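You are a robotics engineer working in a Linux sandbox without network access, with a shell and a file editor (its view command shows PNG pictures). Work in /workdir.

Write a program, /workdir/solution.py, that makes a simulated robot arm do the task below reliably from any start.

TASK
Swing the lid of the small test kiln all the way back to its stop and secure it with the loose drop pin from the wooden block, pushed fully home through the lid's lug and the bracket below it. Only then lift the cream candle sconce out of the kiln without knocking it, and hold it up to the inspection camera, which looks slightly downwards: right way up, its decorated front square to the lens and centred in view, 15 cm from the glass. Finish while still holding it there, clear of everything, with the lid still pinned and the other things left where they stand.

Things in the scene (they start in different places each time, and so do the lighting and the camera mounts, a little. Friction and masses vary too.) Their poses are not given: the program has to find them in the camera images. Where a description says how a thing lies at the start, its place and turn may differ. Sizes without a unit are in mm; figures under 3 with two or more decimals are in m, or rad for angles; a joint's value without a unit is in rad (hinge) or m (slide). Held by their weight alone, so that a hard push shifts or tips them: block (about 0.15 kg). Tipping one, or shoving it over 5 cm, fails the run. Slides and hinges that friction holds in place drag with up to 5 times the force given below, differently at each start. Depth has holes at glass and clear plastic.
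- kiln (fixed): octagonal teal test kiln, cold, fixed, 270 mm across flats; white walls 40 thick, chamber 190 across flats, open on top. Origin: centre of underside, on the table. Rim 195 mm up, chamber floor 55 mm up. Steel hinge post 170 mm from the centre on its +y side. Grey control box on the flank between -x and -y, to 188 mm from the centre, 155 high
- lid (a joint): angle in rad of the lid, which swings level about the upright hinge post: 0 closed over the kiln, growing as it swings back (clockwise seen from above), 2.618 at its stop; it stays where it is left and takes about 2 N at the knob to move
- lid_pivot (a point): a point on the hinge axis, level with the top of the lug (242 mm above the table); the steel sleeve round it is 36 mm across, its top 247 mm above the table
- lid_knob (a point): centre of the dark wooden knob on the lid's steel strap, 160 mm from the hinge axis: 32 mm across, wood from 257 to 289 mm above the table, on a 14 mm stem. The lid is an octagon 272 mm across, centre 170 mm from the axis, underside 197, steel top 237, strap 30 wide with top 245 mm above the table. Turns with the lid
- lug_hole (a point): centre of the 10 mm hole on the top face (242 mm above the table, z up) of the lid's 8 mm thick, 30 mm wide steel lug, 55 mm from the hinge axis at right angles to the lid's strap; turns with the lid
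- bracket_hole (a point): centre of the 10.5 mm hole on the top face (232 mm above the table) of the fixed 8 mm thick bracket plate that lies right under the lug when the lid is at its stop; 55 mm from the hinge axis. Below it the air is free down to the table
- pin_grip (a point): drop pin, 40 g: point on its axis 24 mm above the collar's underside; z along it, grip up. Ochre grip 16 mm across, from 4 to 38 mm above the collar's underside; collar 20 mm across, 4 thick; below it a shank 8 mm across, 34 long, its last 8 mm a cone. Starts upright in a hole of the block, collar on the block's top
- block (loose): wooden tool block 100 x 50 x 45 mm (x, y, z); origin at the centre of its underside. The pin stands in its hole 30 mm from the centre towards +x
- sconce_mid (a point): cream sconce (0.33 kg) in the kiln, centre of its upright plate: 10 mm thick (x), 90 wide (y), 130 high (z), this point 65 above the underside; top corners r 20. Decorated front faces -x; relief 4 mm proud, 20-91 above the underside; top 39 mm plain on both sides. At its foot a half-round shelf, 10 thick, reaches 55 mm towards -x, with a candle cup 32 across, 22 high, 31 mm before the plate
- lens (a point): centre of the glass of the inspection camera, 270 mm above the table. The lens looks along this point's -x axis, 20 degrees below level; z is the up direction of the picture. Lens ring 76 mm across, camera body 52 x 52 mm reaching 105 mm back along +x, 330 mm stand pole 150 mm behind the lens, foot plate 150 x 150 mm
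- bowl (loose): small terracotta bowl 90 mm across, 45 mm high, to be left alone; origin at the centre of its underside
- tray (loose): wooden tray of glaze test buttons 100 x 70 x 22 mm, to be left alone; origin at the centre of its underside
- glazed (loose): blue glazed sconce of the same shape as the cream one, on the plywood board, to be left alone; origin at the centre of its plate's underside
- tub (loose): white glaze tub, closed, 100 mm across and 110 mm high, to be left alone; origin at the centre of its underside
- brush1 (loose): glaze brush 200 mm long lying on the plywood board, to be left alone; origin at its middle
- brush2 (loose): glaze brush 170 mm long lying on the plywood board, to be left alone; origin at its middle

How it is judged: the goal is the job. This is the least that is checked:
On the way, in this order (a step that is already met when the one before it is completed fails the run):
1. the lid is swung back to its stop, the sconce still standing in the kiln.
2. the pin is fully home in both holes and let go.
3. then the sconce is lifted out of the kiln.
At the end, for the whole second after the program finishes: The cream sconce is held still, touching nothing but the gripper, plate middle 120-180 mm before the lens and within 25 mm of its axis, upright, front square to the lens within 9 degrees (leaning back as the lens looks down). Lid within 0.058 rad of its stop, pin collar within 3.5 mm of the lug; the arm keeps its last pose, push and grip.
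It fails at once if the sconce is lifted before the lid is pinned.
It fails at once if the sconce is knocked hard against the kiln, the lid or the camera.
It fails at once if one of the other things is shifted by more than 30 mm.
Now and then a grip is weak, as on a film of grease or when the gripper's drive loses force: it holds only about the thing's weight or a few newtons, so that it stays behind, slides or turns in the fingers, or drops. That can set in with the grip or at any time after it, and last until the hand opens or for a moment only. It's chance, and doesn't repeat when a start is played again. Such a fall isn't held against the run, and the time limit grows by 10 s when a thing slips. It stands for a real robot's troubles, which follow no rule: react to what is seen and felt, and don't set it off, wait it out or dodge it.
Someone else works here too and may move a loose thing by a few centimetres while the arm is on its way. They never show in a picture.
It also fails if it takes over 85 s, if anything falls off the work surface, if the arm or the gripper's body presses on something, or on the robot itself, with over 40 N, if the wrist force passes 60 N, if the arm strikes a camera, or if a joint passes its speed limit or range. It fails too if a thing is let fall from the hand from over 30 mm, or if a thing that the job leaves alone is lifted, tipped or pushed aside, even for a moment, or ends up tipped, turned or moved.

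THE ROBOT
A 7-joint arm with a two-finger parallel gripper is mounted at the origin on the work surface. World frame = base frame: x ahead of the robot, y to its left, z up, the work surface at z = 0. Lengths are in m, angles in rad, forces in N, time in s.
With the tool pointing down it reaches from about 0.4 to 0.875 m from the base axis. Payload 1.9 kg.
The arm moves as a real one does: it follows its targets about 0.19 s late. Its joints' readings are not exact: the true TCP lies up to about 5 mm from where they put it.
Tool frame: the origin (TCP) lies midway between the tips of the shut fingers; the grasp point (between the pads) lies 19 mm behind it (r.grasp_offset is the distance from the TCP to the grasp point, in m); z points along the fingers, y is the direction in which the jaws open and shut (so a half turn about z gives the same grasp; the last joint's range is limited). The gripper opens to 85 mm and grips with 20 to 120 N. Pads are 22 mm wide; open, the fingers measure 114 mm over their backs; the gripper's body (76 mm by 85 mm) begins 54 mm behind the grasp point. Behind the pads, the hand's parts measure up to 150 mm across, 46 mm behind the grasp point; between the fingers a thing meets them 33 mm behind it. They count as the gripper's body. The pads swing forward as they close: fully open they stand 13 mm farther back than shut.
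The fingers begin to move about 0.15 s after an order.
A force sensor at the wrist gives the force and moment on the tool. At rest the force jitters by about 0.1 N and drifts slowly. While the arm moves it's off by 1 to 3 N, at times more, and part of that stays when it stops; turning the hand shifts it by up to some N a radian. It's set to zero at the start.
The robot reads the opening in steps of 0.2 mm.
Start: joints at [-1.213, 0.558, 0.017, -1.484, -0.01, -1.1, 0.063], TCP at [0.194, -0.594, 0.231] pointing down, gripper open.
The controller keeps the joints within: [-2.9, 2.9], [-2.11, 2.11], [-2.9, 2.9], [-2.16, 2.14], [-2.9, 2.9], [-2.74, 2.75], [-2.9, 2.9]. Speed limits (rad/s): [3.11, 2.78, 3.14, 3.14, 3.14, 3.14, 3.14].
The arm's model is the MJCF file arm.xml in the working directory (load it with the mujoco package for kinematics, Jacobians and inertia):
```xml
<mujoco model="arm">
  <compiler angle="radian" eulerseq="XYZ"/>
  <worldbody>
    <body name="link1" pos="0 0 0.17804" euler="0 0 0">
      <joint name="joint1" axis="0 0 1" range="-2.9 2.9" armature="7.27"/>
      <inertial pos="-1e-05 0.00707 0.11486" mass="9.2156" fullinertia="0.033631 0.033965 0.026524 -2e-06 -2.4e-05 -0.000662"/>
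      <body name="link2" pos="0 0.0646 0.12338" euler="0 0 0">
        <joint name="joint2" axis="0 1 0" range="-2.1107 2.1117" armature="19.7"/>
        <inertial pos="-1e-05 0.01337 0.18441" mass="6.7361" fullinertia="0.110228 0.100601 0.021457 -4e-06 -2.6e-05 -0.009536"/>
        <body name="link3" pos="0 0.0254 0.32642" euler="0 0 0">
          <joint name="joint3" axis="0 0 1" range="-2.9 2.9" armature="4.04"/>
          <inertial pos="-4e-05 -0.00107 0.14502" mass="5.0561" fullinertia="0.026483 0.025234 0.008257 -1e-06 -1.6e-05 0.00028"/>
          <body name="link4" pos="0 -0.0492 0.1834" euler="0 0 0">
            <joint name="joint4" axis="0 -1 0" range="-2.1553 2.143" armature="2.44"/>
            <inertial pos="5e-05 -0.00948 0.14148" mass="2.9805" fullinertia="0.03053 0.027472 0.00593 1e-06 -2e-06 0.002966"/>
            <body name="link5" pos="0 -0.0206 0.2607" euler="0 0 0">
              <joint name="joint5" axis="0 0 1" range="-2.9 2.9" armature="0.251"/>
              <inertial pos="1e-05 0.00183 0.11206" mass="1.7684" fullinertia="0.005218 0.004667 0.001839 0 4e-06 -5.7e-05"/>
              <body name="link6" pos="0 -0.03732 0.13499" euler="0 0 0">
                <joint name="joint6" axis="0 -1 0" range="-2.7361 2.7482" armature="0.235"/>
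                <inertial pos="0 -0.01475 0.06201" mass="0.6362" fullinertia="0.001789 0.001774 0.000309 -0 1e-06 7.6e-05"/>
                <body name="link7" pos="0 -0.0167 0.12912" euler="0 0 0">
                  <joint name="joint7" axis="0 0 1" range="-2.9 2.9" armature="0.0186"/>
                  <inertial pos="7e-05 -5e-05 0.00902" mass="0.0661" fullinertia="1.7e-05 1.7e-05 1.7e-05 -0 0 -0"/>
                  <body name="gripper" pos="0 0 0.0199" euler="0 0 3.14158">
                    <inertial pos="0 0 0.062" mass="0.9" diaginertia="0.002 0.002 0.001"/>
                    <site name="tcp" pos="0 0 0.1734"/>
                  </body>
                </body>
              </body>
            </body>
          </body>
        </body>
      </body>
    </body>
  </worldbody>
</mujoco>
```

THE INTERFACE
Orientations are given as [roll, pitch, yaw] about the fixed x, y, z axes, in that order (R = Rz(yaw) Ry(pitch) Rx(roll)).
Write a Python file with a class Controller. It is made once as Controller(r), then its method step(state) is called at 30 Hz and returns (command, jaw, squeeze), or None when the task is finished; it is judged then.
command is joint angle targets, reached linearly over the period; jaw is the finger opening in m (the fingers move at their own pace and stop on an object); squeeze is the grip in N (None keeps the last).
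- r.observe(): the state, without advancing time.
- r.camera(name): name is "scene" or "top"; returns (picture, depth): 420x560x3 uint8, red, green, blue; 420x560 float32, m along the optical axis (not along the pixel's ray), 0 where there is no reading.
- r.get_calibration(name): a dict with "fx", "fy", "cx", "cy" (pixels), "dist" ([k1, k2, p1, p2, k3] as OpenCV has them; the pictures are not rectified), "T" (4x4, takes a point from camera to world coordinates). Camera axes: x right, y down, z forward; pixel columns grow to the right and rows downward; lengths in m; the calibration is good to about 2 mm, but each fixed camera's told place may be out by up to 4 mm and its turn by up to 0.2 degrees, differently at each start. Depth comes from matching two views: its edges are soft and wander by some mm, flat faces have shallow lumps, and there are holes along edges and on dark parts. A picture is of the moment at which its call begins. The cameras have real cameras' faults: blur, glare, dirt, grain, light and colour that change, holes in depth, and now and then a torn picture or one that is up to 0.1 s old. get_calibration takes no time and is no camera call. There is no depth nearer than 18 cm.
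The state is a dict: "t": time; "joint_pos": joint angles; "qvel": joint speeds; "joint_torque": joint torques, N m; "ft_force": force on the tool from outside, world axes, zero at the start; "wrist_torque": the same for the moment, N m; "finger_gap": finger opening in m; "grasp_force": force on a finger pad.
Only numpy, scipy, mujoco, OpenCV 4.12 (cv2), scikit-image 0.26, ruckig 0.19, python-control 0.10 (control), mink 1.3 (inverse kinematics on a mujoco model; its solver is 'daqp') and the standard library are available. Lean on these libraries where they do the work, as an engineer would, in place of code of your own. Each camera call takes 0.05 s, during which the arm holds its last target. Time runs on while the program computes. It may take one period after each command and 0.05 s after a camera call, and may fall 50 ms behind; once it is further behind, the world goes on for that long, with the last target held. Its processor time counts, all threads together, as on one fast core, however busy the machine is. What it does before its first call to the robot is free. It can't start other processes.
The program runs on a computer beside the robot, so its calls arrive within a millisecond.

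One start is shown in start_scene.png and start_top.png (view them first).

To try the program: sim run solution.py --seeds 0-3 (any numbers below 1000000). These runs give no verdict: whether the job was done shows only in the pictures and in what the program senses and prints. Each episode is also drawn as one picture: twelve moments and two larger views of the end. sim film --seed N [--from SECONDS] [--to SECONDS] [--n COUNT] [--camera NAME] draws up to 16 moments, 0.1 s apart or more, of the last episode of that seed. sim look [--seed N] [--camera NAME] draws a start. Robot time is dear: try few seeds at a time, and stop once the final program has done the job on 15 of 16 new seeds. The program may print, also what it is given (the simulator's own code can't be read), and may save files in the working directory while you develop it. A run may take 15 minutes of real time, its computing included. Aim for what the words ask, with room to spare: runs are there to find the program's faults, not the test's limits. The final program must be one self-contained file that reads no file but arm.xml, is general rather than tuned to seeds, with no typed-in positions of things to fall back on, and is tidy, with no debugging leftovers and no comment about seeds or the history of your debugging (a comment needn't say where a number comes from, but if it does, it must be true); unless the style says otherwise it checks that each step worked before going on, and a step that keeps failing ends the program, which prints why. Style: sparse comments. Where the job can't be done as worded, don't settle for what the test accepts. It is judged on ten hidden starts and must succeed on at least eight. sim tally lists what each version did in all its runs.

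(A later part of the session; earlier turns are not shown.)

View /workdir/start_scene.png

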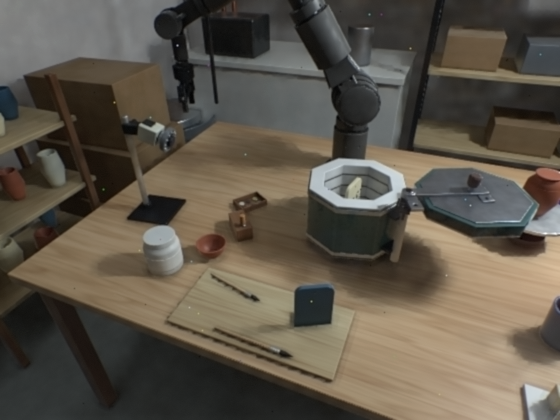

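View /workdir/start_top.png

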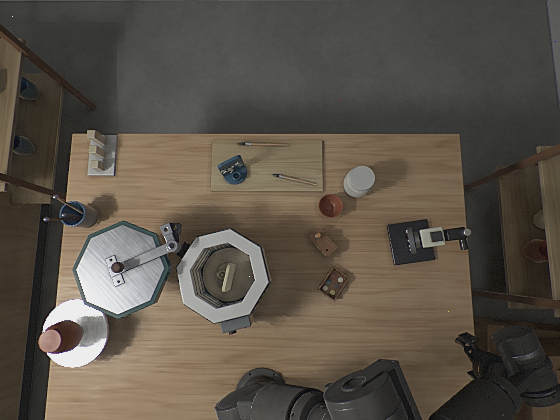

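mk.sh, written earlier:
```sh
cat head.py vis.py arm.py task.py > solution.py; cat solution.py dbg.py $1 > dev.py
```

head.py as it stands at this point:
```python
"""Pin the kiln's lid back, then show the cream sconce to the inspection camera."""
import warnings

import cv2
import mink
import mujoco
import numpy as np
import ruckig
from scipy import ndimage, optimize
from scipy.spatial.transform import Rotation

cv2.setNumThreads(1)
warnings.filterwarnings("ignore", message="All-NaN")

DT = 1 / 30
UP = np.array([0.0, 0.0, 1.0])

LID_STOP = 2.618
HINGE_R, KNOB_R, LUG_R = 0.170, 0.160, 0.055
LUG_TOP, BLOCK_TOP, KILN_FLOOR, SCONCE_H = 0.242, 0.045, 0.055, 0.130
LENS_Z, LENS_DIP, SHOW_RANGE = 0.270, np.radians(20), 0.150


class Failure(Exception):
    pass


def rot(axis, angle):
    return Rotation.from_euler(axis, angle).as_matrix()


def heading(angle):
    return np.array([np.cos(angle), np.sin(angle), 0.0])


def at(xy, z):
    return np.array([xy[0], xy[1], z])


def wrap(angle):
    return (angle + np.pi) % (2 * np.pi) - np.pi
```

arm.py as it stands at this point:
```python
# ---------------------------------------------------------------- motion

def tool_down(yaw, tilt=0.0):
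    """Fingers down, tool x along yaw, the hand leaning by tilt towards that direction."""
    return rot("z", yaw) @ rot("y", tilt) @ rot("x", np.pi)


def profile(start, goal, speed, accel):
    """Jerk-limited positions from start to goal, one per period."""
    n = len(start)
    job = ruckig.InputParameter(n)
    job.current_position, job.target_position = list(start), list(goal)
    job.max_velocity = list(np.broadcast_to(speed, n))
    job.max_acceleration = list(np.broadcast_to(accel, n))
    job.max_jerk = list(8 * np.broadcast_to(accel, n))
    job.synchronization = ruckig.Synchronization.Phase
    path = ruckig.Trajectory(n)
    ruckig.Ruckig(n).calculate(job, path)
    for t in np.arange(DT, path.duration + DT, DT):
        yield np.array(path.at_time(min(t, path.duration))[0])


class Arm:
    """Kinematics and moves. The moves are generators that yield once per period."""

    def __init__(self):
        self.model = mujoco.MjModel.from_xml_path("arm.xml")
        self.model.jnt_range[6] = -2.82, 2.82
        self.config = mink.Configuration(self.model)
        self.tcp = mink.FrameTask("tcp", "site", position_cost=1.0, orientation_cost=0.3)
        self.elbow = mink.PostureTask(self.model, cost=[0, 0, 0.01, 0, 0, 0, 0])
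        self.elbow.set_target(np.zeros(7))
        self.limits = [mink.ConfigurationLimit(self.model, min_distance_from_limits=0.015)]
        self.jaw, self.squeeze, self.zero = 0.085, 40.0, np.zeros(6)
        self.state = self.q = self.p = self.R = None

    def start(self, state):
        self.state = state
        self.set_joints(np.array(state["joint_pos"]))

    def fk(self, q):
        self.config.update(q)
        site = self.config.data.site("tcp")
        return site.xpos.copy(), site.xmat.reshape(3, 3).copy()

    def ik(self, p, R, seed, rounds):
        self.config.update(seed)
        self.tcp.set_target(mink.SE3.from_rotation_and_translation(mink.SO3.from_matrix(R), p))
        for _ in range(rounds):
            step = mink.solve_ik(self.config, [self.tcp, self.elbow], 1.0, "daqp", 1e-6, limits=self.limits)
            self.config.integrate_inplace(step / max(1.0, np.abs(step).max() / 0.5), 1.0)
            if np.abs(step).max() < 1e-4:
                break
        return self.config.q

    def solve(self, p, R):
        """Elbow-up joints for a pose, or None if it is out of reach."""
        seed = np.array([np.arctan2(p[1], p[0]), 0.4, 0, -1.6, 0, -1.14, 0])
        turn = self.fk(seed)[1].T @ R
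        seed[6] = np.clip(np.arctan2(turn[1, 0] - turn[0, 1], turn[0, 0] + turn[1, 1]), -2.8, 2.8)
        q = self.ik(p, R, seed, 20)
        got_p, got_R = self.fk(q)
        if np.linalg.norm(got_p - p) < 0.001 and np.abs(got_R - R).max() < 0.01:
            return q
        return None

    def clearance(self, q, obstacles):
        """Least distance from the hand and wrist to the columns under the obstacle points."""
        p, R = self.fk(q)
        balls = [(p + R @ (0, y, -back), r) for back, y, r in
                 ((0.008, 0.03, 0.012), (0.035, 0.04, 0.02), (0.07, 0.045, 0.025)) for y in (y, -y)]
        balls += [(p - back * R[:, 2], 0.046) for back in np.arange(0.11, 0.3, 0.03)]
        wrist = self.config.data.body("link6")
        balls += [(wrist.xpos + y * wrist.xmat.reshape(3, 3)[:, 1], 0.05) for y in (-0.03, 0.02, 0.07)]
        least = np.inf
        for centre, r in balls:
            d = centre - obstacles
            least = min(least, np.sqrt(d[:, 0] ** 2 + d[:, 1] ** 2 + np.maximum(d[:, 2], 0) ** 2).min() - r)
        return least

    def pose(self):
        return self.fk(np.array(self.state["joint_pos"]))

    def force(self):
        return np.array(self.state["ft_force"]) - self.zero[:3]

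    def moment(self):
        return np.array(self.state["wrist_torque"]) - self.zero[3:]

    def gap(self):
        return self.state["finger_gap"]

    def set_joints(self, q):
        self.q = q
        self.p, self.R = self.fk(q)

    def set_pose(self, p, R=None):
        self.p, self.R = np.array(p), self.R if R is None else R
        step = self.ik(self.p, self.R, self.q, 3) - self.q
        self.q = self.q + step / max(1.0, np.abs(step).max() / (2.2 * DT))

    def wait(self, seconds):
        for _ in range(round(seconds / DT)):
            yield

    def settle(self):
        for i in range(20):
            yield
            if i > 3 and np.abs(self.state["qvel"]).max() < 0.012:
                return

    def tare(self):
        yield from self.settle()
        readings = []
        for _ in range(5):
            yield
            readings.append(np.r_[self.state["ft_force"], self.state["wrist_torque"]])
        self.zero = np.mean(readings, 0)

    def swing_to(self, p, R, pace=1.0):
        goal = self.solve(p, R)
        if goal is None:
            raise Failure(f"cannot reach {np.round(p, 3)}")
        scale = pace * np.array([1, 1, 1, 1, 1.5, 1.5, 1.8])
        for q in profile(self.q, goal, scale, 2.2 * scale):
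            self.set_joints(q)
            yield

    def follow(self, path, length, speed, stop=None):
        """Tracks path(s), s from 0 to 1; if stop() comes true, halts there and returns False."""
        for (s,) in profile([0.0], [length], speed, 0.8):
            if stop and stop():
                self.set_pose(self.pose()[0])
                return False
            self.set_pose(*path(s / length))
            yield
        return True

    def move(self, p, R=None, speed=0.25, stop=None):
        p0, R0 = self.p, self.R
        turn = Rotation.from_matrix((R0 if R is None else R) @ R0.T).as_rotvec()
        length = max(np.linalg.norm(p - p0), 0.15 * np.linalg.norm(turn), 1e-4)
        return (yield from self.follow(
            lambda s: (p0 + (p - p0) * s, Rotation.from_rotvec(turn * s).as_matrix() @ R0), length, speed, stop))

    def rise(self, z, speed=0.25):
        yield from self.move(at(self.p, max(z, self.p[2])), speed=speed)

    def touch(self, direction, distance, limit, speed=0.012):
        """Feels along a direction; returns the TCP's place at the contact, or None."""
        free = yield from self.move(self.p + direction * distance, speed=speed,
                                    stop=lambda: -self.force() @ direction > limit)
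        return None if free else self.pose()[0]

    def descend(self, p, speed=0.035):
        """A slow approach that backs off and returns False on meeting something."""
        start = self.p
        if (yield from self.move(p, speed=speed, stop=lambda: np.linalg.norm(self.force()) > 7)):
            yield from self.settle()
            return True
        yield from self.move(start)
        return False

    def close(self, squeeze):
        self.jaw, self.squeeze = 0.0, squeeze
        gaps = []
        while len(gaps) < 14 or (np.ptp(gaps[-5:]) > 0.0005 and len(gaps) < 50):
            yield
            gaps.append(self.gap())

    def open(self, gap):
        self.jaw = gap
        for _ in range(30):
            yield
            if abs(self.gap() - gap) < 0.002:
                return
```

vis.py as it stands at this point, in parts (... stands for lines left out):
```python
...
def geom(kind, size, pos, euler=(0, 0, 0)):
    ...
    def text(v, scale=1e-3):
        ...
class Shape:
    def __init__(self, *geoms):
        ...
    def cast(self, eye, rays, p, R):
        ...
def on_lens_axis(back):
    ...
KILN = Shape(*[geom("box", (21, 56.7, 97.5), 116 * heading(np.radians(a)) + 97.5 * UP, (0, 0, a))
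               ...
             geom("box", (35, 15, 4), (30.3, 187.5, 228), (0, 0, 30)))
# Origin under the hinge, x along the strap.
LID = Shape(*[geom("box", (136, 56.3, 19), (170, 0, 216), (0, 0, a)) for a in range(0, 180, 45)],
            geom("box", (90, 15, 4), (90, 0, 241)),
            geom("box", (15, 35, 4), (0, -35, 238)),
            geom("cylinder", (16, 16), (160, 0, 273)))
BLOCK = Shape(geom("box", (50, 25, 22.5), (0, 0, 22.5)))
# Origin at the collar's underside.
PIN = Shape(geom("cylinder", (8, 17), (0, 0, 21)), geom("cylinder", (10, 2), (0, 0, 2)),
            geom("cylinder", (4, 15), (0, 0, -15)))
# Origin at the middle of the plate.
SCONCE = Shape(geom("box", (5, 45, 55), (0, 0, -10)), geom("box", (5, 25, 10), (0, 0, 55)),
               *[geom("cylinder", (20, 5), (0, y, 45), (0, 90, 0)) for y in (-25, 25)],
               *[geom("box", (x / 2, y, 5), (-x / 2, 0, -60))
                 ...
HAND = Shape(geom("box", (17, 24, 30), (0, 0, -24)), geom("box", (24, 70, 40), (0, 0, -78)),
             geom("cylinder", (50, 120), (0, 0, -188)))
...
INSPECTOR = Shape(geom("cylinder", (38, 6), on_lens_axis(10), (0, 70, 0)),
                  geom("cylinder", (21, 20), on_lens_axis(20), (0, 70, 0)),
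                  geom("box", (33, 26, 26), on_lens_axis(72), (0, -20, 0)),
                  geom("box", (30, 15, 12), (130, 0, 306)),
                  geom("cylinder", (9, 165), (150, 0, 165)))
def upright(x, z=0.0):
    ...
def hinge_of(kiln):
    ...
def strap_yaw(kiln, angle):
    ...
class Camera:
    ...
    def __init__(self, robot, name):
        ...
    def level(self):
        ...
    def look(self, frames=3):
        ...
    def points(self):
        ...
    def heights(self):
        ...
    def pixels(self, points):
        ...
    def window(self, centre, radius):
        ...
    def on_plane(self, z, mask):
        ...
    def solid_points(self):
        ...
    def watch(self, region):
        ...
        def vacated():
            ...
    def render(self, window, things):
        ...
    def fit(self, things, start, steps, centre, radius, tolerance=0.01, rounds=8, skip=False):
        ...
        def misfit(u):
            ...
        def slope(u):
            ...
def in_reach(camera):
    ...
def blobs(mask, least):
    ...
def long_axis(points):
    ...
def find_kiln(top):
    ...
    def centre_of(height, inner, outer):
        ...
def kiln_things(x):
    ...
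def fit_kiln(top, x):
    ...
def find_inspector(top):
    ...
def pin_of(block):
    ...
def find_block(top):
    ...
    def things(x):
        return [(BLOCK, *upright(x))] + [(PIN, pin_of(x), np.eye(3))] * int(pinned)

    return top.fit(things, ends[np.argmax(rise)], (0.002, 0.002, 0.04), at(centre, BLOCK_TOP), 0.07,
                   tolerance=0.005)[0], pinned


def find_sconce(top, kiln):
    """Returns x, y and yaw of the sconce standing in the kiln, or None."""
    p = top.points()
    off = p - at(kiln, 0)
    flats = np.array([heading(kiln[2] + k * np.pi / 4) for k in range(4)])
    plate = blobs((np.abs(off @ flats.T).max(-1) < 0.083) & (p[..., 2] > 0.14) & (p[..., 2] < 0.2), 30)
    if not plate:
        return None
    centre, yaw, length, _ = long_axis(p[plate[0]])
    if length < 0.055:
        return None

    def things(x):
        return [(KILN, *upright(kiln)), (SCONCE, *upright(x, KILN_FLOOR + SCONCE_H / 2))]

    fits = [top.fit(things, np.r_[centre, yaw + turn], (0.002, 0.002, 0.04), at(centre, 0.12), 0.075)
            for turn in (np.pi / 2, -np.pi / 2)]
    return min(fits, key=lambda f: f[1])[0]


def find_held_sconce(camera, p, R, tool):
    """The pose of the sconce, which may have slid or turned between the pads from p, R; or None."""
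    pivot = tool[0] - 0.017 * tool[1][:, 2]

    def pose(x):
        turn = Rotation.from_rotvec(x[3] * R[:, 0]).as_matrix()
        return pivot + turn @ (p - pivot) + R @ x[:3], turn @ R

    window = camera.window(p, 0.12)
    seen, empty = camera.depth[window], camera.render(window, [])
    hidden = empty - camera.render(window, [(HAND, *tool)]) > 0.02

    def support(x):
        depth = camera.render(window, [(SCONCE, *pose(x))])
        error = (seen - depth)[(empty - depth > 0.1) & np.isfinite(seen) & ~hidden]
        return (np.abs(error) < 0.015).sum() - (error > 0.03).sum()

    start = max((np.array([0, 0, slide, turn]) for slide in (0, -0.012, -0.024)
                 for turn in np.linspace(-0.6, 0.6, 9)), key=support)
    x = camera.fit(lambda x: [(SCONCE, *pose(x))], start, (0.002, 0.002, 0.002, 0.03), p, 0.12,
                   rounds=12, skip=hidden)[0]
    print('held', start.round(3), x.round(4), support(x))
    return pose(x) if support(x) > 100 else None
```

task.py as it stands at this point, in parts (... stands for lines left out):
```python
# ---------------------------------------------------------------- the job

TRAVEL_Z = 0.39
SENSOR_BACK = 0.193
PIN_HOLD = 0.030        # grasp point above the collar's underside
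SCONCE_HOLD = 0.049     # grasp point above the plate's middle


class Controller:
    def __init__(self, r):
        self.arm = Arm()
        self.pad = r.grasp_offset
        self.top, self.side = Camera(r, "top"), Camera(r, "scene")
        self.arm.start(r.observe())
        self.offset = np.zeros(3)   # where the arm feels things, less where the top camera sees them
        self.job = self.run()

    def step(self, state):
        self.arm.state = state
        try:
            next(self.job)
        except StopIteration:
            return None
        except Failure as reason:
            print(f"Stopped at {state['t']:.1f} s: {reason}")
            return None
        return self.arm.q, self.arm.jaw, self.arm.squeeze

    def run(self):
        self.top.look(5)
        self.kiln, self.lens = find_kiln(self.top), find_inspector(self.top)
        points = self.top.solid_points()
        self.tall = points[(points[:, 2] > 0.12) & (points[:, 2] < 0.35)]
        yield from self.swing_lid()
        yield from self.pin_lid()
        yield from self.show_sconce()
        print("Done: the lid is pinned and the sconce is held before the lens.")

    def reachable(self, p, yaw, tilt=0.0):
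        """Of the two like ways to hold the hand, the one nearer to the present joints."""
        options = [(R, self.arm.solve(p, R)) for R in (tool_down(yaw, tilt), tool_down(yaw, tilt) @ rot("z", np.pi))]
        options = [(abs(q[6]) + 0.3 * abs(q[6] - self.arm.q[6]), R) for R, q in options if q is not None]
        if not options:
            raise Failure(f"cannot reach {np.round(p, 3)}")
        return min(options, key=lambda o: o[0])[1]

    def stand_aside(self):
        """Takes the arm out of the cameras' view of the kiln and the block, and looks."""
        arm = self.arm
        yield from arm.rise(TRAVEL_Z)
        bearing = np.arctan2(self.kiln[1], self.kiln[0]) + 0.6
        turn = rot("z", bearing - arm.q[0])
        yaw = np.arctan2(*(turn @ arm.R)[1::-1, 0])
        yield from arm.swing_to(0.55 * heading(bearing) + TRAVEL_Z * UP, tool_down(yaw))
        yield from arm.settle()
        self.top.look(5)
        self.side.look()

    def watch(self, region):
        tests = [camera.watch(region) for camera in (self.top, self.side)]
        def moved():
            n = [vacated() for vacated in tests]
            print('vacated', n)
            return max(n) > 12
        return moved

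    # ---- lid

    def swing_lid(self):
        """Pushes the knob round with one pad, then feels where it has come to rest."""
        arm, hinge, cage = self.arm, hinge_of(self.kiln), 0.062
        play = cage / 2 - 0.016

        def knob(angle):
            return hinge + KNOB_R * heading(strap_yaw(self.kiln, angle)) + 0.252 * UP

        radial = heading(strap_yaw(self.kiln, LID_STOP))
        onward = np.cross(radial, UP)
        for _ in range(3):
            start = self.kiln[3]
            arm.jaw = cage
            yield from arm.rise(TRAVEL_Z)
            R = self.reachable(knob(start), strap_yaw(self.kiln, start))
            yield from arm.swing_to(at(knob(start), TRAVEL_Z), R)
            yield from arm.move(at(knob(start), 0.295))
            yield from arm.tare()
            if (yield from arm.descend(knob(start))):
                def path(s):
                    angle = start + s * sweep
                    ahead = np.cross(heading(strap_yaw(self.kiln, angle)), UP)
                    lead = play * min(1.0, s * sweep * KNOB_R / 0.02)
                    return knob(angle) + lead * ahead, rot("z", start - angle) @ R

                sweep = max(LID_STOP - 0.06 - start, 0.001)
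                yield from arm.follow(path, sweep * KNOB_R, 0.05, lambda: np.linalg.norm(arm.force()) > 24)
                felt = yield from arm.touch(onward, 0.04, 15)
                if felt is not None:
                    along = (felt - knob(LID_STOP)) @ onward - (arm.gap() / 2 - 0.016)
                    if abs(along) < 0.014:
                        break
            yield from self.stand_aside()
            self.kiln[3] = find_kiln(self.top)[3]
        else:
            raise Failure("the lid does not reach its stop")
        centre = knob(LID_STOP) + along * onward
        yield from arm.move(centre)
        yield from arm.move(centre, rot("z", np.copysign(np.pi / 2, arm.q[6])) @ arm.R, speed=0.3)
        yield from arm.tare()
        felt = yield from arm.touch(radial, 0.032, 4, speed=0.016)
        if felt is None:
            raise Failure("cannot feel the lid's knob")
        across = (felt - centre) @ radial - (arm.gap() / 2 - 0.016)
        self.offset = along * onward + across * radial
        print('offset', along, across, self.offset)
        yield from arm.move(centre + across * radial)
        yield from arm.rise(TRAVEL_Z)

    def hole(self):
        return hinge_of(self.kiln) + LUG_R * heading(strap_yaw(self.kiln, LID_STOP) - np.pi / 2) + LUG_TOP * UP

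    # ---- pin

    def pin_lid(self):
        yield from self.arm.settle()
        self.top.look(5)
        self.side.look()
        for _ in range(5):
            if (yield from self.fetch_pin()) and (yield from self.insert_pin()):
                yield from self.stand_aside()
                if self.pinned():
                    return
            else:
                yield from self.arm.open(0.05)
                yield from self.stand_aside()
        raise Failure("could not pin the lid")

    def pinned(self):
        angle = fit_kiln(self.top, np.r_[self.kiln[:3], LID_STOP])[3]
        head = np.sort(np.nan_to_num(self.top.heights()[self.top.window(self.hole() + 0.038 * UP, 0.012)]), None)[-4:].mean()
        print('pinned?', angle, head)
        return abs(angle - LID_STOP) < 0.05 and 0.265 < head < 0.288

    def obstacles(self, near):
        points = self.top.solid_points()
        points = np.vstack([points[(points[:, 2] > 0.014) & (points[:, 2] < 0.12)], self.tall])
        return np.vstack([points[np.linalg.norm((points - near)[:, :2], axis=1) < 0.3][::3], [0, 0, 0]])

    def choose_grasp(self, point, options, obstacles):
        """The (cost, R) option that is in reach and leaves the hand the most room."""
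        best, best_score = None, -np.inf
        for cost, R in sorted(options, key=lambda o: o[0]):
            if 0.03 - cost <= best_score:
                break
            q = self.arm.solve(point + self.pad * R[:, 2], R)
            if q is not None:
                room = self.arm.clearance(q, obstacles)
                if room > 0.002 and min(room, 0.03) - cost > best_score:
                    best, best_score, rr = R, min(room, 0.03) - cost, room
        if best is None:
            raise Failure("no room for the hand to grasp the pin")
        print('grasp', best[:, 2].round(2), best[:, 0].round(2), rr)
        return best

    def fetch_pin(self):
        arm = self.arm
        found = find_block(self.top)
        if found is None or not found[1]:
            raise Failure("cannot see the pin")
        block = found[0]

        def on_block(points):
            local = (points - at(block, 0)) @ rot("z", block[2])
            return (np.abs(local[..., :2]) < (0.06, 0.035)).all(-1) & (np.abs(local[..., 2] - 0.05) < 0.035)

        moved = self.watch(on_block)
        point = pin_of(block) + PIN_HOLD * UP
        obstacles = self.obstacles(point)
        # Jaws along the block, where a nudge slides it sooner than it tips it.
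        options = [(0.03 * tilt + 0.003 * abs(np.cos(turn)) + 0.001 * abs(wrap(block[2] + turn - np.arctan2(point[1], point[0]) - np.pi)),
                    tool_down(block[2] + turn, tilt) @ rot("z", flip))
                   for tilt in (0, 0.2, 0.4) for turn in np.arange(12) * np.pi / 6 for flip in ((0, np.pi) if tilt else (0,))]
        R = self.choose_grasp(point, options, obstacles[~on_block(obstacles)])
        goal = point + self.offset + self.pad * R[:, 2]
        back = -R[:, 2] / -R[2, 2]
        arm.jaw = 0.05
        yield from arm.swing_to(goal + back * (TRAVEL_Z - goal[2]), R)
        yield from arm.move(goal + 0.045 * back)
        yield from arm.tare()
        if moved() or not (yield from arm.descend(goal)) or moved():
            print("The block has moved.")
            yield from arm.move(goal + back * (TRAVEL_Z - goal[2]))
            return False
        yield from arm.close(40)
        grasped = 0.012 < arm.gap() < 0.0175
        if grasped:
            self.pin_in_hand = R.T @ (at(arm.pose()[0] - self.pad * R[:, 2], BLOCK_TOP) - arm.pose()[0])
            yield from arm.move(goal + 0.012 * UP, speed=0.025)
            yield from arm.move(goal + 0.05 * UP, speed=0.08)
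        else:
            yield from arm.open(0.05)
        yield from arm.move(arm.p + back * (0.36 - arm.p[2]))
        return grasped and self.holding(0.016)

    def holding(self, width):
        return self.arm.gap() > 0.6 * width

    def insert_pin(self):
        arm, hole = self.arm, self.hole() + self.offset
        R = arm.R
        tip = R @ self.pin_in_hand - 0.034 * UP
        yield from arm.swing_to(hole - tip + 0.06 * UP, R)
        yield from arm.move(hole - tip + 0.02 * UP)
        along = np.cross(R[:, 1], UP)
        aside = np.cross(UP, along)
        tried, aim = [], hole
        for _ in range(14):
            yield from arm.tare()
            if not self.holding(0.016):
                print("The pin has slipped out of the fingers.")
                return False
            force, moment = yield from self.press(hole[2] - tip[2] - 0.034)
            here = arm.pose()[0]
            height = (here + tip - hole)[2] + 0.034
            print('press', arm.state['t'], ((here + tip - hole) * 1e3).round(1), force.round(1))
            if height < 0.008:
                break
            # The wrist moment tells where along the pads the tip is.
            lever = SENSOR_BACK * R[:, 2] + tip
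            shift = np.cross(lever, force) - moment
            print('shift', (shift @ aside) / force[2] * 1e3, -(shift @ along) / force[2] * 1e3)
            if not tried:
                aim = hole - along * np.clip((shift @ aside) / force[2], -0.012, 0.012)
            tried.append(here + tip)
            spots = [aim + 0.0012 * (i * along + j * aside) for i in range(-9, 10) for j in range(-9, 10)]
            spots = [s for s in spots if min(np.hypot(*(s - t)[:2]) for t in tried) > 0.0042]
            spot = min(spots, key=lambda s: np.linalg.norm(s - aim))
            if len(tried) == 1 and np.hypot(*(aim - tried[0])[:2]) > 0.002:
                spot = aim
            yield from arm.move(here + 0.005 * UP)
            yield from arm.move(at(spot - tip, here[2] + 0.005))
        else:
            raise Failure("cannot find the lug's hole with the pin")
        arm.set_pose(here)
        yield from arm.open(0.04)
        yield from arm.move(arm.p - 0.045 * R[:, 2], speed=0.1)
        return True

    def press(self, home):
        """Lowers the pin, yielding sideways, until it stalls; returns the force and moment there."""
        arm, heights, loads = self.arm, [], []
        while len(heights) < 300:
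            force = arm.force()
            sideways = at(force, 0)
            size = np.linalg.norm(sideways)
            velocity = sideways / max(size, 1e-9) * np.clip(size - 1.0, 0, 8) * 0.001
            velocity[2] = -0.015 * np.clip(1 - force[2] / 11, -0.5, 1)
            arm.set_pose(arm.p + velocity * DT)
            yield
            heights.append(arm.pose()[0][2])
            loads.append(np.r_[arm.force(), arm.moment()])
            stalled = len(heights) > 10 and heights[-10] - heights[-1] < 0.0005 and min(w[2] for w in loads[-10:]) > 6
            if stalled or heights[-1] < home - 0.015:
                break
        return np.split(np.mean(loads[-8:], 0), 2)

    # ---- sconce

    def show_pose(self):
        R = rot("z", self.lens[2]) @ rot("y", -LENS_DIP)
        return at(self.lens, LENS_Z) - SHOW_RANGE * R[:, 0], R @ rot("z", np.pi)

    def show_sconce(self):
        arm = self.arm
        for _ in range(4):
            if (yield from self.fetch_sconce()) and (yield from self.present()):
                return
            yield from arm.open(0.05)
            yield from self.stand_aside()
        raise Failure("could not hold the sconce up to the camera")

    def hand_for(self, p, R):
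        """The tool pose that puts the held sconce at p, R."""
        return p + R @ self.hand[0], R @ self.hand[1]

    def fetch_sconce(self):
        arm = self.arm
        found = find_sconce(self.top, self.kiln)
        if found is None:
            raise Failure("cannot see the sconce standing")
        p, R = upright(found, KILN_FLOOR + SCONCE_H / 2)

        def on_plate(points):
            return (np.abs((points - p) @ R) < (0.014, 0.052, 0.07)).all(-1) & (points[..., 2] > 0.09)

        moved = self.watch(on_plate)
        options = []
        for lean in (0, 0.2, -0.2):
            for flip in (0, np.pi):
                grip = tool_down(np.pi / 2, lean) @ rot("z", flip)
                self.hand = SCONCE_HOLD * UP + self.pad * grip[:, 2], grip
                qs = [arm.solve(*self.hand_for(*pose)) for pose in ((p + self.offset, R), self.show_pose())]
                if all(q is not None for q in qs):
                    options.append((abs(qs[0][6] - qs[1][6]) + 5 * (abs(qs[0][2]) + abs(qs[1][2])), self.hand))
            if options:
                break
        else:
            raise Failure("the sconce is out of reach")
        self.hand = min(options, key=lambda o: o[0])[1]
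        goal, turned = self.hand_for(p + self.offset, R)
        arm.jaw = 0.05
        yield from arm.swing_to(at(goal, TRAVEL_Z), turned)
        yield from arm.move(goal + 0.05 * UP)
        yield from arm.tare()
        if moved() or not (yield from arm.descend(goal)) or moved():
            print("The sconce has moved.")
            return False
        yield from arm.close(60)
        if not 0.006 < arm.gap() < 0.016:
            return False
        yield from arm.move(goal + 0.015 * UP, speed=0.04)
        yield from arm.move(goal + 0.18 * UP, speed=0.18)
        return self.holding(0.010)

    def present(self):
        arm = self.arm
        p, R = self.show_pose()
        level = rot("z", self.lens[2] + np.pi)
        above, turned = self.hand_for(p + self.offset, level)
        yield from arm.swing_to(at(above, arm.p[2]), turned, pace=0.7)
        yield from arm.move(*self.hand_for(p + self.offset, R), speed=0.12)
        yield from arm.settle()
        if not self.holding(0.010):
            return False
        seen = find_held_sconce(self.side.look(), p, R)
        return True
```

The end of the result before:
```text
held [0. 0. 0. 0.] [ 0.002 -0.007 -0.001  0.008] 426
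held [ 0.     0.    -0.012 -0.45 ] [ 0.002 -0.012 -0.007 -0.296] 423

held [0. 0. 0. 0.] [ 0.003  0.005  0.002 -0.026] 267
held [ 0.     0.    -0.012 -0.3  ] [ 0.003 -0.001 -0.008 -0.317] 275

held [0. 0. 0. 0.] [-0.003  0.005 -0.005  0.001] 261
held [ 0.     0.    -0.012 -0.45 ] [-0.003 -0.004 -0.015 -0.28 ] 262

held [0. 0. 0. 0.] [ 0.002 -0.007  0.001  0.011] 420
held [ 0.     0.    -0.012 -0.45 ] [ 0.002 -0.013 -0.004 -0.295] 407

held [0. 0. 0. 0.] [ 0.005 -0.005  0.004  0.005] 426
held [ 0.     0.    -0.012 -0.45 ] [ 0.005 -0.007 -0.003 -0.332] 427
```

```bash
cd /workdir; python - <<'E'
s=open('head.py').read()
s=s.replace('''class Failure(Exception):
    pass
''','''class Failure(Exception):
    """Ends the program."""


class Setback(Exception):
    """A step went wrong with nothing left in the hand; look and try again."""
''')
open('head.py','w').write(s)

s=open('arm.py').read()
s=s.replace('''        self.state = self.q = self.p = self.R = None

    def start(self, state):
        self.state = state
        self.set_joints(np.array(state["joint_pos"]))
''','''        self.state = self.q = self.p = self.R = None
        self.firm_from, self.weakened = np.inf, False

    def sense(self, state):
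        self.state = state
        if self.q is None:
            self.set_joints(np.array(state["joint_pos"]))
        self.weakened |= self.weak()

    def weak(self):
        return self.state["t"] > self.firm_from and self.state["grasp_force"] < 0.8 * self.squeeze
''')
s=s.replace('''            gaps.append(self.gap())

    def open(self, gap):
        self.jaw = gap
''','''            gaps.append(self.gap())
        self.firm_from = self.state["t"]

    def tighten(self, squeeze):
        if squeeze > self.squeeze:
            self.squeeze, self.firm_from = squeeze, self.state["t"] + 0.5

    def open(self, gap):
        self.jaw, self.firm_from, self.weakened = gap, np.inf, False
''')
s=s.replace('''            if abs(self.gap() - gap) < 0.002:
''','''            if self.gap() > min(gap - 0.002, 0.032):
''')
open('arm.py','w').write(s)

s=open('vis.py').read()
s=s.replace('''def find_sconce(''','''def lying_pin(x, floor):
    """Pose of the pin on its side, its grip pointing along yaw x[2]."""
    return at(x, floor + 0.009), rot("z", x[2]) @ rot("y", np.pi / 2)


def find_fallen_pin(top, before):
    """The pose of the pin lying where the depth image `before` showed nothing, or None."""
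    nearest = cv2.erode(np.nan_to_num(before), np.ones((3, 3), np.uint8))
    rise = cv2.GaussianBlur(np.clip(np.nan_to_num(nearest - top.depth), -0.01, 0.05), (0, 0), 0.8)
    points, best = top.points(), None
    for blob in blobs((rise > 0.003) & in_reach(top) & (np.abs(points[..., 2] - 0.13) < 0.14), 25):
        centre, yaw, length, width = long_axis(points[blob])
        if not (0.025 < length < 0.09 and width < 0.035 and 0.007 < rise[blob].max() < 0.025):
            continue
        floor = np.median((top.eye[2] + top.rays[..., 2] * before)[blob])
        if not np.isfinite(floor):
            continue
        for turn in (0, np.pi):
            def things(x):
                return [(SLAB, floor * UP, np.eye(3)), (PIN, *lying_pin(x, floor))]

            start = np.r_[centre - 0.010 * heading(yaw + turn)[:2], yaw + turn]
            x, cost = top.fit(things, start, (0.002, 0.002, 0.08), at(centre, floor), 0.045, tolerance=0.004)
            window = top.window(at(centre, floor), 0.045)
            bare = np.abs(top.render(window, things(x)[:1]) - top.depth[window])
            gain = np.nanmean(np.minimum(bare, 0.008)) - cost
            print('fallen', x.round(3), floor, gain)
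            if gain > 0.00015 and (best is None or gain > best[0]):
                best = gain, lying_pin(x, floor)
    return best and best[1]


def find_sconce(''')
s=s.replace('''# Origin at the collar''','''SLAB = Shape(geom("box", (2000, 2000, 10), (0, 0, -10)))
# Origin at the collar''')
s=s.replace('''    print('held', start.round(3), x.round(4), support(x))''','''    print('#held', start.round(3), x.round(4), support(x))''').replace("print('fallen'","print('#fallen'")
open('vis.py','w').write(s)

s=open('task.py').read()
lid=s[s.index("    # ---- lid"):s.index("    # ---- pin")]
lid=lid.replace("print('offset'","print('#offset'")
new='''# ---------------------------------------------------------------- the job

TRAVEL_Z = 0.39
SENSOR_BACK = 0.197     # force sensor behind the TCP
PIN_WIDTH, PLATE_WIDTH, SHANK = 0.016, 0.010, 0.034


class Controller:
    def __init__(self, r):
        self.arm = Arm()
        self.pad = r.grasp_offset
        self.top, self.side = Camera(r, "top"), Camera(r, "scene")
        self.arm.sense(r.observe())
        self.kiln = self.lens = self.tall = self.before = None
        self.offset = np.zeros(3)   # where the arm feels the knob, less where the top camera sees it
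        self.hand = None            # tool pose in the frame of the thing held
        self.job = self.run()

    def step(self, state):
        self.arm.sense(state)
        try:
            next(self.job)
        except StopIteration:
            return None
        except Failure as reason:
            print(f"Stopped at {state['t']:.1f} s: {reason}")
            return None
        return self.arm.q, self.arm.jaw, self.arm.squeeze

    def run(self):
        self.top.look(5)
        self.kiln, self.lens = find_kiln(self.top), find_inspector(self.top)
        points = self.top.solid_points()
        self.tall = points[(points[:, 2] > 0.12) & (points[:, 2] < 0.35) & (points[:, 0] > 0.3)]
        yield from self.swing_lid()
        yield from self.look()
        self.before = self.top.depth
        yield from self.attempt(self.pin_lid)
        yield from self.attempt(self.show_sconce)
        print("Done: the lid is pinned and the sconce is held before the lens.")

    def attempt(self, step):
        for _ in range(4):
            try:
                return (yield from step())
            except Setback as setback:
                reason = setback
            print(f"At {self.arm.state['t']:.1f} s: {reason}")
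            yield from self.arm.open(0.05)
            yield from self.stand_aside()
        raise Failure(reason)

    def look(self):
        yield from self.arm.settle()
        self.top.look(5)
        self.side.look()

    def overhead(self, p, R, z=TRAVEL_Z):
        """The place at height z from which the hand comes in, along its lean, to p."""
        lean = at(R[:, 2], 0) / R[2, 2] * max(z - p[2], 0)
        return at(p + lean / max(1, np.linalg.norm(lean) / 0.13), max(z, p[2]))

    def stand_aside(self):
        """Takes the arm out of the cameras' view of the kiln and the block, and looks."""
        arm = self.arm
        yield from arm.move(self.overhead(arm.p, arm.R))
        bearing = np.arctan2(self.kiln[1], self.kiln[0]) + 0.6
        yield from arm.swing_to(0.55 * heading(bearing) + TRAVEL_Z * UP,
                                tool_down(bearing - np.clip(arm.q[6], -2, 2)))
        yield from self.look()

    def felt(self, p):
        """Where the arm finds a seen point. The arm's share of the offset turns with its base."""
        knob = hinge_of(self.kiln) + KNOB_R * heading(strap_yaw(self.kiln, LID_STOP))
        return p + rot("z", 0.7 * (np.arctan2(p[1], p[0]) - np.arctan2(knob[1], knob[0]))) @ self.offset

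    def hand_for(self, p, R):
        """The tool pose that puts the thing in the hand at p, R."""
        return self.felt(p) + R @ self.hand[0], R @ self.hand[1]

    def reachable(self, p, yaw):
        """Of the two like ways to hold the hand, the one that suits the last joint."""
        options = [(R, self.arm.solve(p, R)) for R in (tool_down(yaw), tool_down(yaw + np.pi))]
        options = [(abs(q[6]), R) for R, q in options if q is not None]
        if not options:
            raise Failure(f"cannot reach {np.round(p, 3)}")
        return min(options, key=lambda o: o[0])[1]

    def roomiest(self, options, own):
        """Of (cost, p, R) tool poses, the one in reach that best clears all but the points in own()."""
        points = self.top.solid_points()
        points = np.vstack([points[(points[:, 2] > 0.014) & (points[:, 2] < 0.3)], self.tall])
        points = points[(np.linalg.norm((points - options[0][1])[:, :2], axis=1) < 0.35) & ~own(points)]
        points = np.vstack([points[::3], np.zeros(3)])
        best, best_score = None, -np.inf
        for cost, p, R in sorted(options, key=lambda o: o[0]):
            if 0.03 - cost <= best_score:
                break
            q = self.arm.solve(p, R)
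            if q is None or abs(q[6]) > 2.7:
                continue
            room = min(self.arm.clearance(q, points), 0.03)
            if room > 0 and room - cost > best_score and self.arm.solve(self.overhead(p, R), R) is not None:
                best, best_score = (p, R), room - cost
        print('#room', best and best[1][:, 2].round(2), best_score)
        return best

    def holding(self, width):
        return self.arm.gap() > 0.6 * width

    def approach(self, goal, R, region, name):
        """Brings the open hand to goal, unless the thing in region(points) is moved meanwhile."""
        arm = self.arm
        tests = [camera.watch(region) for camera in (self.top, self.side)]

        def moved():
            counts = [vacated() for vacated in tests]
            if max(counts): print('#vacated', counts)
            return max(counts) > 12

        arm.jaw = 0.05
        start = self.overhead(goal, R)
        yield from arm.swing_to(start, R)
        yield from arm.move(goal + (start - goal) * 0.048 / (start - goal)[2])
        yield from arm.tare()
        if moved() or not (yield from arm.descend(goal)) or moved():
            raise Setback(f"the {name} is not where it was")

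    def take(self, width, squeeze, lift, return_below, name):
        """Grips and lifts. A grip that weakens below a height of return_below is set down and renewed."""
        arm, goal = self.arm, self.arm.p

        def renew():
            return arm.weakened and arm.pose()[0][2] - goal[2] < return_below

        for tries_left in (2, 1, 0):
            # Pads press down as they squeeze, so the full squeeze comes only once the thing is lifted.
            yield from arm.close(20)
            if not 0.6 * width < arm.gap() < width + 0.0025:
                raise Setback(f"the fingers have missed the {name}")
            yield from arm.move(goal + 0.012 * UP, speed=0.025)
            arm.tighten(squeeze)
            lifted = yield from arm.move(goal + lift * UP, speed=min(1.2 * lift, 0.18),
                                         stop=renew if tries_left else None)
            if not self.holding(width):
                raise Setback(f"the {name} has slipped out of the fingers")
            if lifted:
                return
            print(f"At {arm.state['t']:.1f} s: the grip on the {name} is weak, taking it afresh")
            yield from self.set_down(goal)
            yield from arm.move(goal, speed=0.035)
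            yield from arm.settle()

    def set_down(self, goal):
        """Lowers the thing, which may have slid down in the fingers, and lets go."""
        arm = self.arm
        yield from arm.move(at(goal, min(arm.p[2], goal[2] + 0.035)), speed=0.15)
        yield from arm.tare()
        yield from arm.touch(-UP, arm.p[2] - goal[2] + 0.002, 2.5)
        yield from arm.open(0.05)
        yield from arm.wait(0.3)

'''+lid+'''    # ---- pin

    def pin_lid(self):
        arm = self.arm
        if not self.pin_in_lug():
            yield from self.fetch_pin()
            yield from self.insert_pin()
            yield from self.stand_aside()
        if self.pin_in_lug() and self.pin_head() > 0.287:
            arm.jaw = 0.0
            head = self.felt(self.hole()) + 0.038 * UP
            R = self.reachable(head, 0.0)
            yield from arm.swing_to(at(head, TRAVEL_Z), R)
            yield from arm.move(head + 0.04 * UP)
            yield from arm.tare()
            yield from self.press(head[2] - 0.008)
            yield from self.stand_aside()
        angle = fit_kiln(self.top, np.r_[self.kiln[:3], LID_STOP])[3]
        print('#pinned', angle, self.pin_head())
        if abs(angle - LID_STOP) > 0.06:
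            raise Failure("the lid has come off its stop")
        if not self.pin_in_lug() or self.pin_head() > 0.287:
            raise Setback("the pin is not home")

    def pin_head(self):
        heights = self.top.heights()[self.top.window(self.hole() + 0.045 * UP, 0.015)]
        return np.sort(np.where(heights < 0.33, heights, 0), None)[-4:].mean()

    def pin_in_lug(self):
        return self.pin_head() > 0.268

    def fetch_pin(self):
        arm = self.arm
        block, standing = find_block(self.top) or (None, False)
        if standing:
            p, frame = pin_of(block), np.eye(3)

            def own(points):
                local = (points - at(block, 0.05)) @ rot("z", block[2])
                return (np.abs(local) < (0.06, 0.035, 0.037)).all(-1)

            options = []
            for tilt, flip in ((0, 0), (0.2, 0), (0.2, np.pi), (0.4, 0), (0.4, np.pi)):
                for turn in np.arange(12) * np.pi / 6:
                    R = tool_down(block[2] + turn, tilt) @ rot("z", flip)
                    # Jaws along the block suit it best: a nudge that way cannot tip it.
                    cost = 0.03 * tilt + 0.003 * abs(np.cos(turn)) - 0.001 * R[0, 0] - 0.0005 * R[1, 0] + 0.001
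                    options.append((cost, p + 0.030 * UP + self.pad * R[:, 2], R))
        else:
            fallen = find_fallen_pin(self.top, self.before)
            if fallen is None:
                raise Setback("cannot see the pin")
            p, frame = fallen

            def own(points):
                return (np.abs((points - p) @ frame) < (0.02, 0.016, 0.045)).all(-1)

            # Leaning towards the pin's head lets the hand stand the pin up afterwards.
            yaw = np.arctan2(frame[1, 2], frame[0, 2])
            options = [(0.02 * (0.7 - tilt) + 0.001 * flip, p + 0.017 * frame[:, 2] + 0.001 * UP,
                        tool_down(yaw, tilt) @ rot("z", flip)) for tilt in (0.7, 0.55, 0.4) for flip in (0, np.pi)]
        choice = self.roomiest(options, own)
        if choice is None:
            raise Setback("no room for the hand to grasp the pin")
        self.hand = frame.T @ (choice[0] - p), frame.T @ choice[1]
        goal, R = self.hand_for(p, frame)
        if standing:
            yield from self.approach(goal, R, own, "block")
        else:
            yield from self.approach(goal + 0.008 * UP, R, own, "pin")
            floor = yield from arm.touch(-UP, 0.018, 2.5)
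            if floor is not None:
                yield from arm.move(at(goal, floor[2] + 0.004))
                yield from arm.settle()
        yield from self.take(PIN_WIDTH, 40, 0.06, 0.014, "pin")
        yield from arm.move(self.overhead(arm.p, R, TRAVEL_Z + 0.01))
        self.check_pin()

    def check_pin(self):
        if not self.holding(PIN_WIDTH):
            raise Setback("the pin has slipped out of the fingers")

    def insert_pin(self):
        arm, hole = self.arm, self.hole()
        grip = self.hand[1]
        nearest = arm.R @ grip.T
        yaw = np.arctan2(nearest[1, 0] - nearest[0, 1], nearest[0, 0] + nearest[1, 1])
        options = [(0.002 * abs(turn), hole + rot("z", yaw + turn) @ self.hand[0], rot("z", yaw + turn) @ grip)
                   for turn in np.arange(-5, 7) * np.pi / 6]
        choice = self.roomiest(options, lambda points: points[:, 2] < 0.25)
        if choice is None:
            raise Failure("no room for the hand to put the pin in")
        R = choice[1]
        tip = hole - choice[0] - SHANK * UP
        hole = self.felt(hole)
        along = np.cross(R[:, 1], UP)
        aside = np.cross(UP, along)
        land = hole - 0.019 * heading(strap_yaw(self.kiln, LID_STOP) - np.pi / 2)
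        yield from arm.swing_to(at(land - tip, TRAVEL_Z), R, pace=0.6 if arm.weakened else 1.0)

        aim, missed = None, []
        for _ in range(12):
            if aim is None:
                # Press the tip on the plain lug to learn its height and, from the moment, its place.
                slack = 0.036 if arm.weakened or missed else 0.009
                yield from arm.move(land - tip + slack * UP)
                yield from arm.tare()
                self.check_pin()
                force, moment = yield from self.press(land[2] - tip[2] - 0.015)
                self.check_pin()
                arm.weakened, level = False, arm.pose()[0][2]
                error = np.cross(SENSOR_BACK * R[:, 2] + at(tip, land[2] - level), force) - moment
                shift = np.clip(error @ aside / max(force[2], 5), -0.02, 0.02)
                print('#touch', arm.state['t'], round((level + tip[2] - land[2]) * 1e3, 1), force.round(1), round(shift * 1e3, 1), round(-error @ along / force[2] * 1e3, 1))
                aim, missed = at(hole - tip - shift * along, level), []
            spots = [aim + 0.0012 * (i * along + j * aside) for i in range(-9, 10) for j in range(-9, 10)]
            spots = [s for s in spots if all(np.hypot(*(s - m)[:2]) > 0.0042 for m in missed)]
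            spot = min(spots, key=lambda s: np.hypot((s - aim) @ along, 1.3 * (s - aim) @ aside))
            yield from arm.move(at(arm.pose()[0], level + 0.006))
            yield from arm.wait(0.15)
            yield from arm.move(spot + 0.006 * UP)
            yield from arm.tare()
            force, _ = yield from self.press(level - SHANK - 0.012)
            self.check_pin()
            here = arm.pose()[0]
            print('#press', arm.state['t'], ((here - aim) * 1e3).round(1), ((here + tip - hole) * 1e3).round(1), force.round(1))
            if level - here[2] > (0.02 if arm.weakened else 0.013):
                break
            missed.append(here)
            if arm.weakened and abs(level - here[2]) > 0.003:
                aim = None
                yield from arm.move(here + 0.04 * UP, speed=0.05)
        else:
            raise Failure("cannot find the lug's hole with the pin")
        yield from arm.open(0.04)
        yield from arm.move(arm.p + 0.045 * UP, speed=0.1)

    def press(self, floor):
        """Lowers the hand, yielding sideways, until it stalls; returns the force and moment there."""
        arm, heights, loads = self.arm, [], []
        while len(heights) < 240:
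            force = arm.force()
            sideways = at(force, 0)
            size = np.linalg.norm(sideways)
            velocity = sideways / max(size, 1e-9) * np.clip(size - 1.0, 0, 8) * 0.001
            velocity[2] = -0.015 * np.clip(1 - force[2] / 10, -1, 1)
            arm.set_pose(arm.p + velocity * DT)
            yield
            heights.append(arm.pose()[0][2])
            loads.append(np.r_[arm.force(), arm.moment()])
            stalled = len(heights) > 9 and heights[-9] - heights[-1] < 0.0006 and min(w[2] for w in loads[-9:]) > 6
            if stalled or heights[-1] < floor:
                break
        return np.split(np.mean(loads[-7:], 0), 2)

    # ---- sconce

    def show_pose(self):
        R = rot("z", self.lens[2]) @ rot("y", -LENS_DIP)
        return at(self.lens, LENS_Z) - SHOW_RANGE * R[:, 0], R @ rot("z", np.pi)

    def show_sconce(self):
        arm = self.arm
        found = find_sconce(self.top, self.kiln)
        if found is None:
            raise Setback("cannot see the sconce standing")
        stand = upright(found, KILN_FLOOR + SCONCE_H / 2)
        self.plan_sconce_grip(stand)

        def on_plate(points):
            local = (points - stand[0]) @ stand[1]
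            return (np.abs(local) < (0.014, 0.052, 0.07)).all(-1) & (local[..., 2] > -0.03)

        yield from self.approach(*self.hand_for(*stand), on_plate, "sconce")
        yield from self.take(PLATE_WIDTH, 60, 0.2, 0.15, "sconce")
        carry = stand[0][2] + 0.2
        p, R = self.show_pose()
        level = at(p, carry), rot("z", self.lens[2] + np.pi)
        yield from arm.swing_to(*self.hand_for(*level), pace=0.5 if arm.weakened else 0.7)
        if (yield from self.present(p, R)):
            return
        yield from arm.move(*self.hand_for(*level), speed=0.12)
        yield from arm.swing_to(*self.hand_for(at(stand[0], carry), stand[1]), pace=0.5)
        yield from self.set_down(self.hand_for(*stand)[0] - 0.008 * UP)
        raise Setback("the sconce would not stay still in the fingers")

    def plan_sconce_grip(self, stand):
        """Picks the grip on the plain top of the plate that suits both the pick and the showing."""
        for lean in (0, 0.2, -0.2):
            options = []
            for flip in (0, np.pi):
                grip = tool_down(np.pi / 2, lean) @ rot("z", flip)
                self.hand = 0.049 * UP + self.pad * grip[:, 2], grip
                pick, show = (self.arm.solve(*self.hand_for(*pose)) for pose in (stand, self.show_pose()))
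                if pick is not None and show is not None:
                    options.append((abs(pick[6] - show[6]) + 5 * (abs(pick[2]) + abs(show[2])), self.hand))
            if options:
                self.hand = min(options, key=lambda o: o[0])[1]
                return
        raise Failure("the sconce is out of reach")

    def present(self, p, R):
        """Holds the sconce at p, R, making up for slips; False if it will not stay there."""
        arm, last = self.arm, None
        for _ in range(5):
            if not self.holding(PLATE_WIDTH):
                raise Setback("the sconce has slipped out of the fingers")
            goal = self.hand_for(p, R)
            if arm.solve(*goal) is None:
                return False
            yield from arm.move(*goal, speed=0.12)
            yield from arm.settle()
            arm.weakened = False
            tool = p + R @ self.hand[0], goal[1]
            seen = find_held_sconce(self.side.look(), p, R, tool)
            yield
            if seen is None or not self.holding(PLATE_WIDTH):
                continue
            turn = Rotation.from_matrix(seen[1] @ R.T).magnitude()
            if turn > 0.07 or np.linalg.norm(seen[0] - p) > 0.014:
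                self.hand, last = (seen[1].T @ (tool[0] - seen[0]), seen[1].T @ tool[1]), None
            elif not arm.weakened or (last is not None and np.linalg.norm(seen[0] - last) < 0.003):
                return True
            else:
                last = seen[0]
                yield from arm.wait(0.4)
        if not self.holding(PLATE_WIDTH):
            raise Setback("the sconce has slipped out of the fingers")
        return False
'''
open('task.py','w').write(new)
E
sh mk.sh; rm logs/*; sim run dev.py --seeds 4-9 | grep -v drawn
```

```text
seed 4: ran (52.96 s, 0.74 s of it while the program computed)
  peaks (forces smoothed over 0.04 s; joint_speed as a share of its limit): {'wrist_N': 24.0, 'joint_speed': 0.61}
  printed:
    #offset 0.004531901645370758 0.004224485345616362 [0.00499376 0.00366698 0.        ]
    #room [-0.04 -0.39 -0.92] 0.01605583978386904
    #room [ 0.31 -0.23 -0.92] 0.027613007718381703
    #touch 29.9583 0.2 [-2.6 -0.5 14.4] -2.3 1.9
    #press 34.9917 [ -4.1   4.4 -33.6] [ -2.2   3.1 -33.4] [-2.6 -7.6 18.7]
    #pinned 2.6133756808882507 0.2783927143539204
    #held [0. 0. 0. 0.] [-0.0024 -0.0073 -0.0021  0.079 ] 352
    #held [0. 0. 0. 0.] [ 0.0001  0.0043 -0.0019 -0.0277] 336
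    Done: the lid is pinned and the sconce is held before the lens.
    /workdir/logs/214964064.pkl
seed 5: ran (53.11 s, 0.68 s of it while the program computed)
  peaks (forces smoothed over 0.04 s; joint_speed as a share of its limit): {'wrist_N': 22.27, 'joint_speed': 0.61}
  printed:
    #offset 0.0031499224842605304 0.002456002000402604 [0.00329584 0.00225642 0.        ]
    #room [ 0.  0. -1.] 0.02946530007662968
    #room [ 0.  0. -1.] 0.027905604897606802
    #touch 31.6333 -0.1 [-2.3 -1.5 17.1] 3.0 2.3
    #press 36.2333 [  1.2  -0.5 -33.5] [ -1.5   0.9 -33.5] [-3.  -0.4 16.9]
    #pinned 2.6191065760522756 0.27814093969379033
    #held [ 0.    0.    0.   -0.15] [-0.0003 -0.0072 -0.0019  0.0021] 416
    Done: the lid is pinned and the sconce is held before the lens.
    /workdir/logs/214961143.pkl
seed 6: ran (52.44 s, 0.41 s of it while the program computed)
  peaks (forces smoothed over 0.04 s; joint_speed as a share of its limit): {'wrist_N': 25.08, 'joint_speed': 0.61}
  printed:
    #offset 0.006887944486543902 -5.8229426760361344e-05 [ 0.00688281 -0.00027214  0.        ]
    #room [ 0. -0. -1.] 0.02997774927522345
    #vacated [np.int64(0), np.int64(6)]
    #room [ 0. -0. -1.] 0.0289528024488034
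    #touch 30.4333 -0.5 [-1.9 -0.1 16.5] 1.4 1.3
    #press 35.1 [ -1.1  -0.9 -33.5] [  0.2  -0.3 -34. ] [-4.9 -1.  19.8]
    #pinned 2.6190307052433286 0.27980327879311856
    #held [0. 0. 0. 0.] [-0.0057 -0.0023 -0.0065 -0.0079] 401
    Done: the lid is pinned and the sconce is held before the lens.
    /workdir/logs/214964510.pkl
seed 7: ran (53.26 s, 0.76 s of it while the program computed)
  peaks (forces smoothed over 0.04 s; joint_speed as a share of its limit): {'wrist_N': 23.69, 'joint_speed': 0.61}
  printed:
    #offset 0.009545980885010272 0.0033137295307441687 [0.0097457  0.00266983 0.        ]
    #room [-0. -0. -1.] 0.029166030424745602
    #room [-0. -0. -1.] 0.0289528024488034
    #touch 29.9167 -0.3 [-2.4  0.6 16.1] 2.0 -0.6
    #press 34.45 [  0.    0.4 -33.5] [  1.8  -0.4 -33.8] [-4.7 -1.4 22.3]
    #pinned 2.6250940628310655 0.2781505294813448
    #held [ 0.    0.    0.   -0.15] [-0.0009 -0.0118  0.0036  0.0476] 425
    Done: the lid is pinned and the sconce is held before the lens.
    /workdir/logs/214961920.pkl
seed 8: ran (54.58 s, 0.54 s of it while the program computed)
  peaks (forces smoothed over 0.04 s; joint_speed as a share of its limit): {'wrist_N': 26.83, 'joint_speed': 0.61}
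  printed:
    #offset 0.0025291006908638516 0.004335253476191396 [0.0021571  0.00453185 0.        ]
    #room [ 0. -0. -1.] 0.029905804912443976
    #room [ 0. -0. -1.] 0.0289528024488034
    #touch 31.7417 -0.1 [-2.  -0.3 17.1] 3.3 1.9
    #press 36.3083 [ -0.2  -0.3 -33.5] [  2.6   1.5 -33.6] [-5.3 -2.3 21.2]
    #pinned 2.6183938898921673 0.27788760834239234
    #held [ 0.     0.    -0.012  0.   ] [ 0.0031 -0.0027 -0.0037 -0.0027] 379
    Done: the lid is pinned and the sconce is held before the lens.
    /workdir/logs/215017660.pkl
seed 9: ran (53.81 s, 0.57 s of it while the program computed)
  peaks (forces smoothed over 0.04 s; joint_speed as a share of its limit): {'wrist_N': 24.8, 'joint_speed': 0.61}
  printed:
    #offset -0.001167411750495468 0.0008555684491473939 [-0.0012307   0.00076172  0.        ]
    #room [ 0. -0. -1.] 0.029736494199671
    #room [ 0. -0. -1.] 0.028716499295308784
    #touch 31.05 -0.5 [-2.1  0.6 16.9] 8.6 -1.7
    #press 35.9833 [ -1.   -4.7 -33.5] [  5.    1.5 -33.9] [-5.8  9.  21.1]
    #pinned 2.613668003966586 0.2761812804844513
    #held [0.   0.   0.   0.15] [-0.0023  0.0068  0.0019  0.0386] 329
    Done: the lid is pinned and the sconce is held before the lens.
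    /workdir/logs/215019049.pkl
6 run
```

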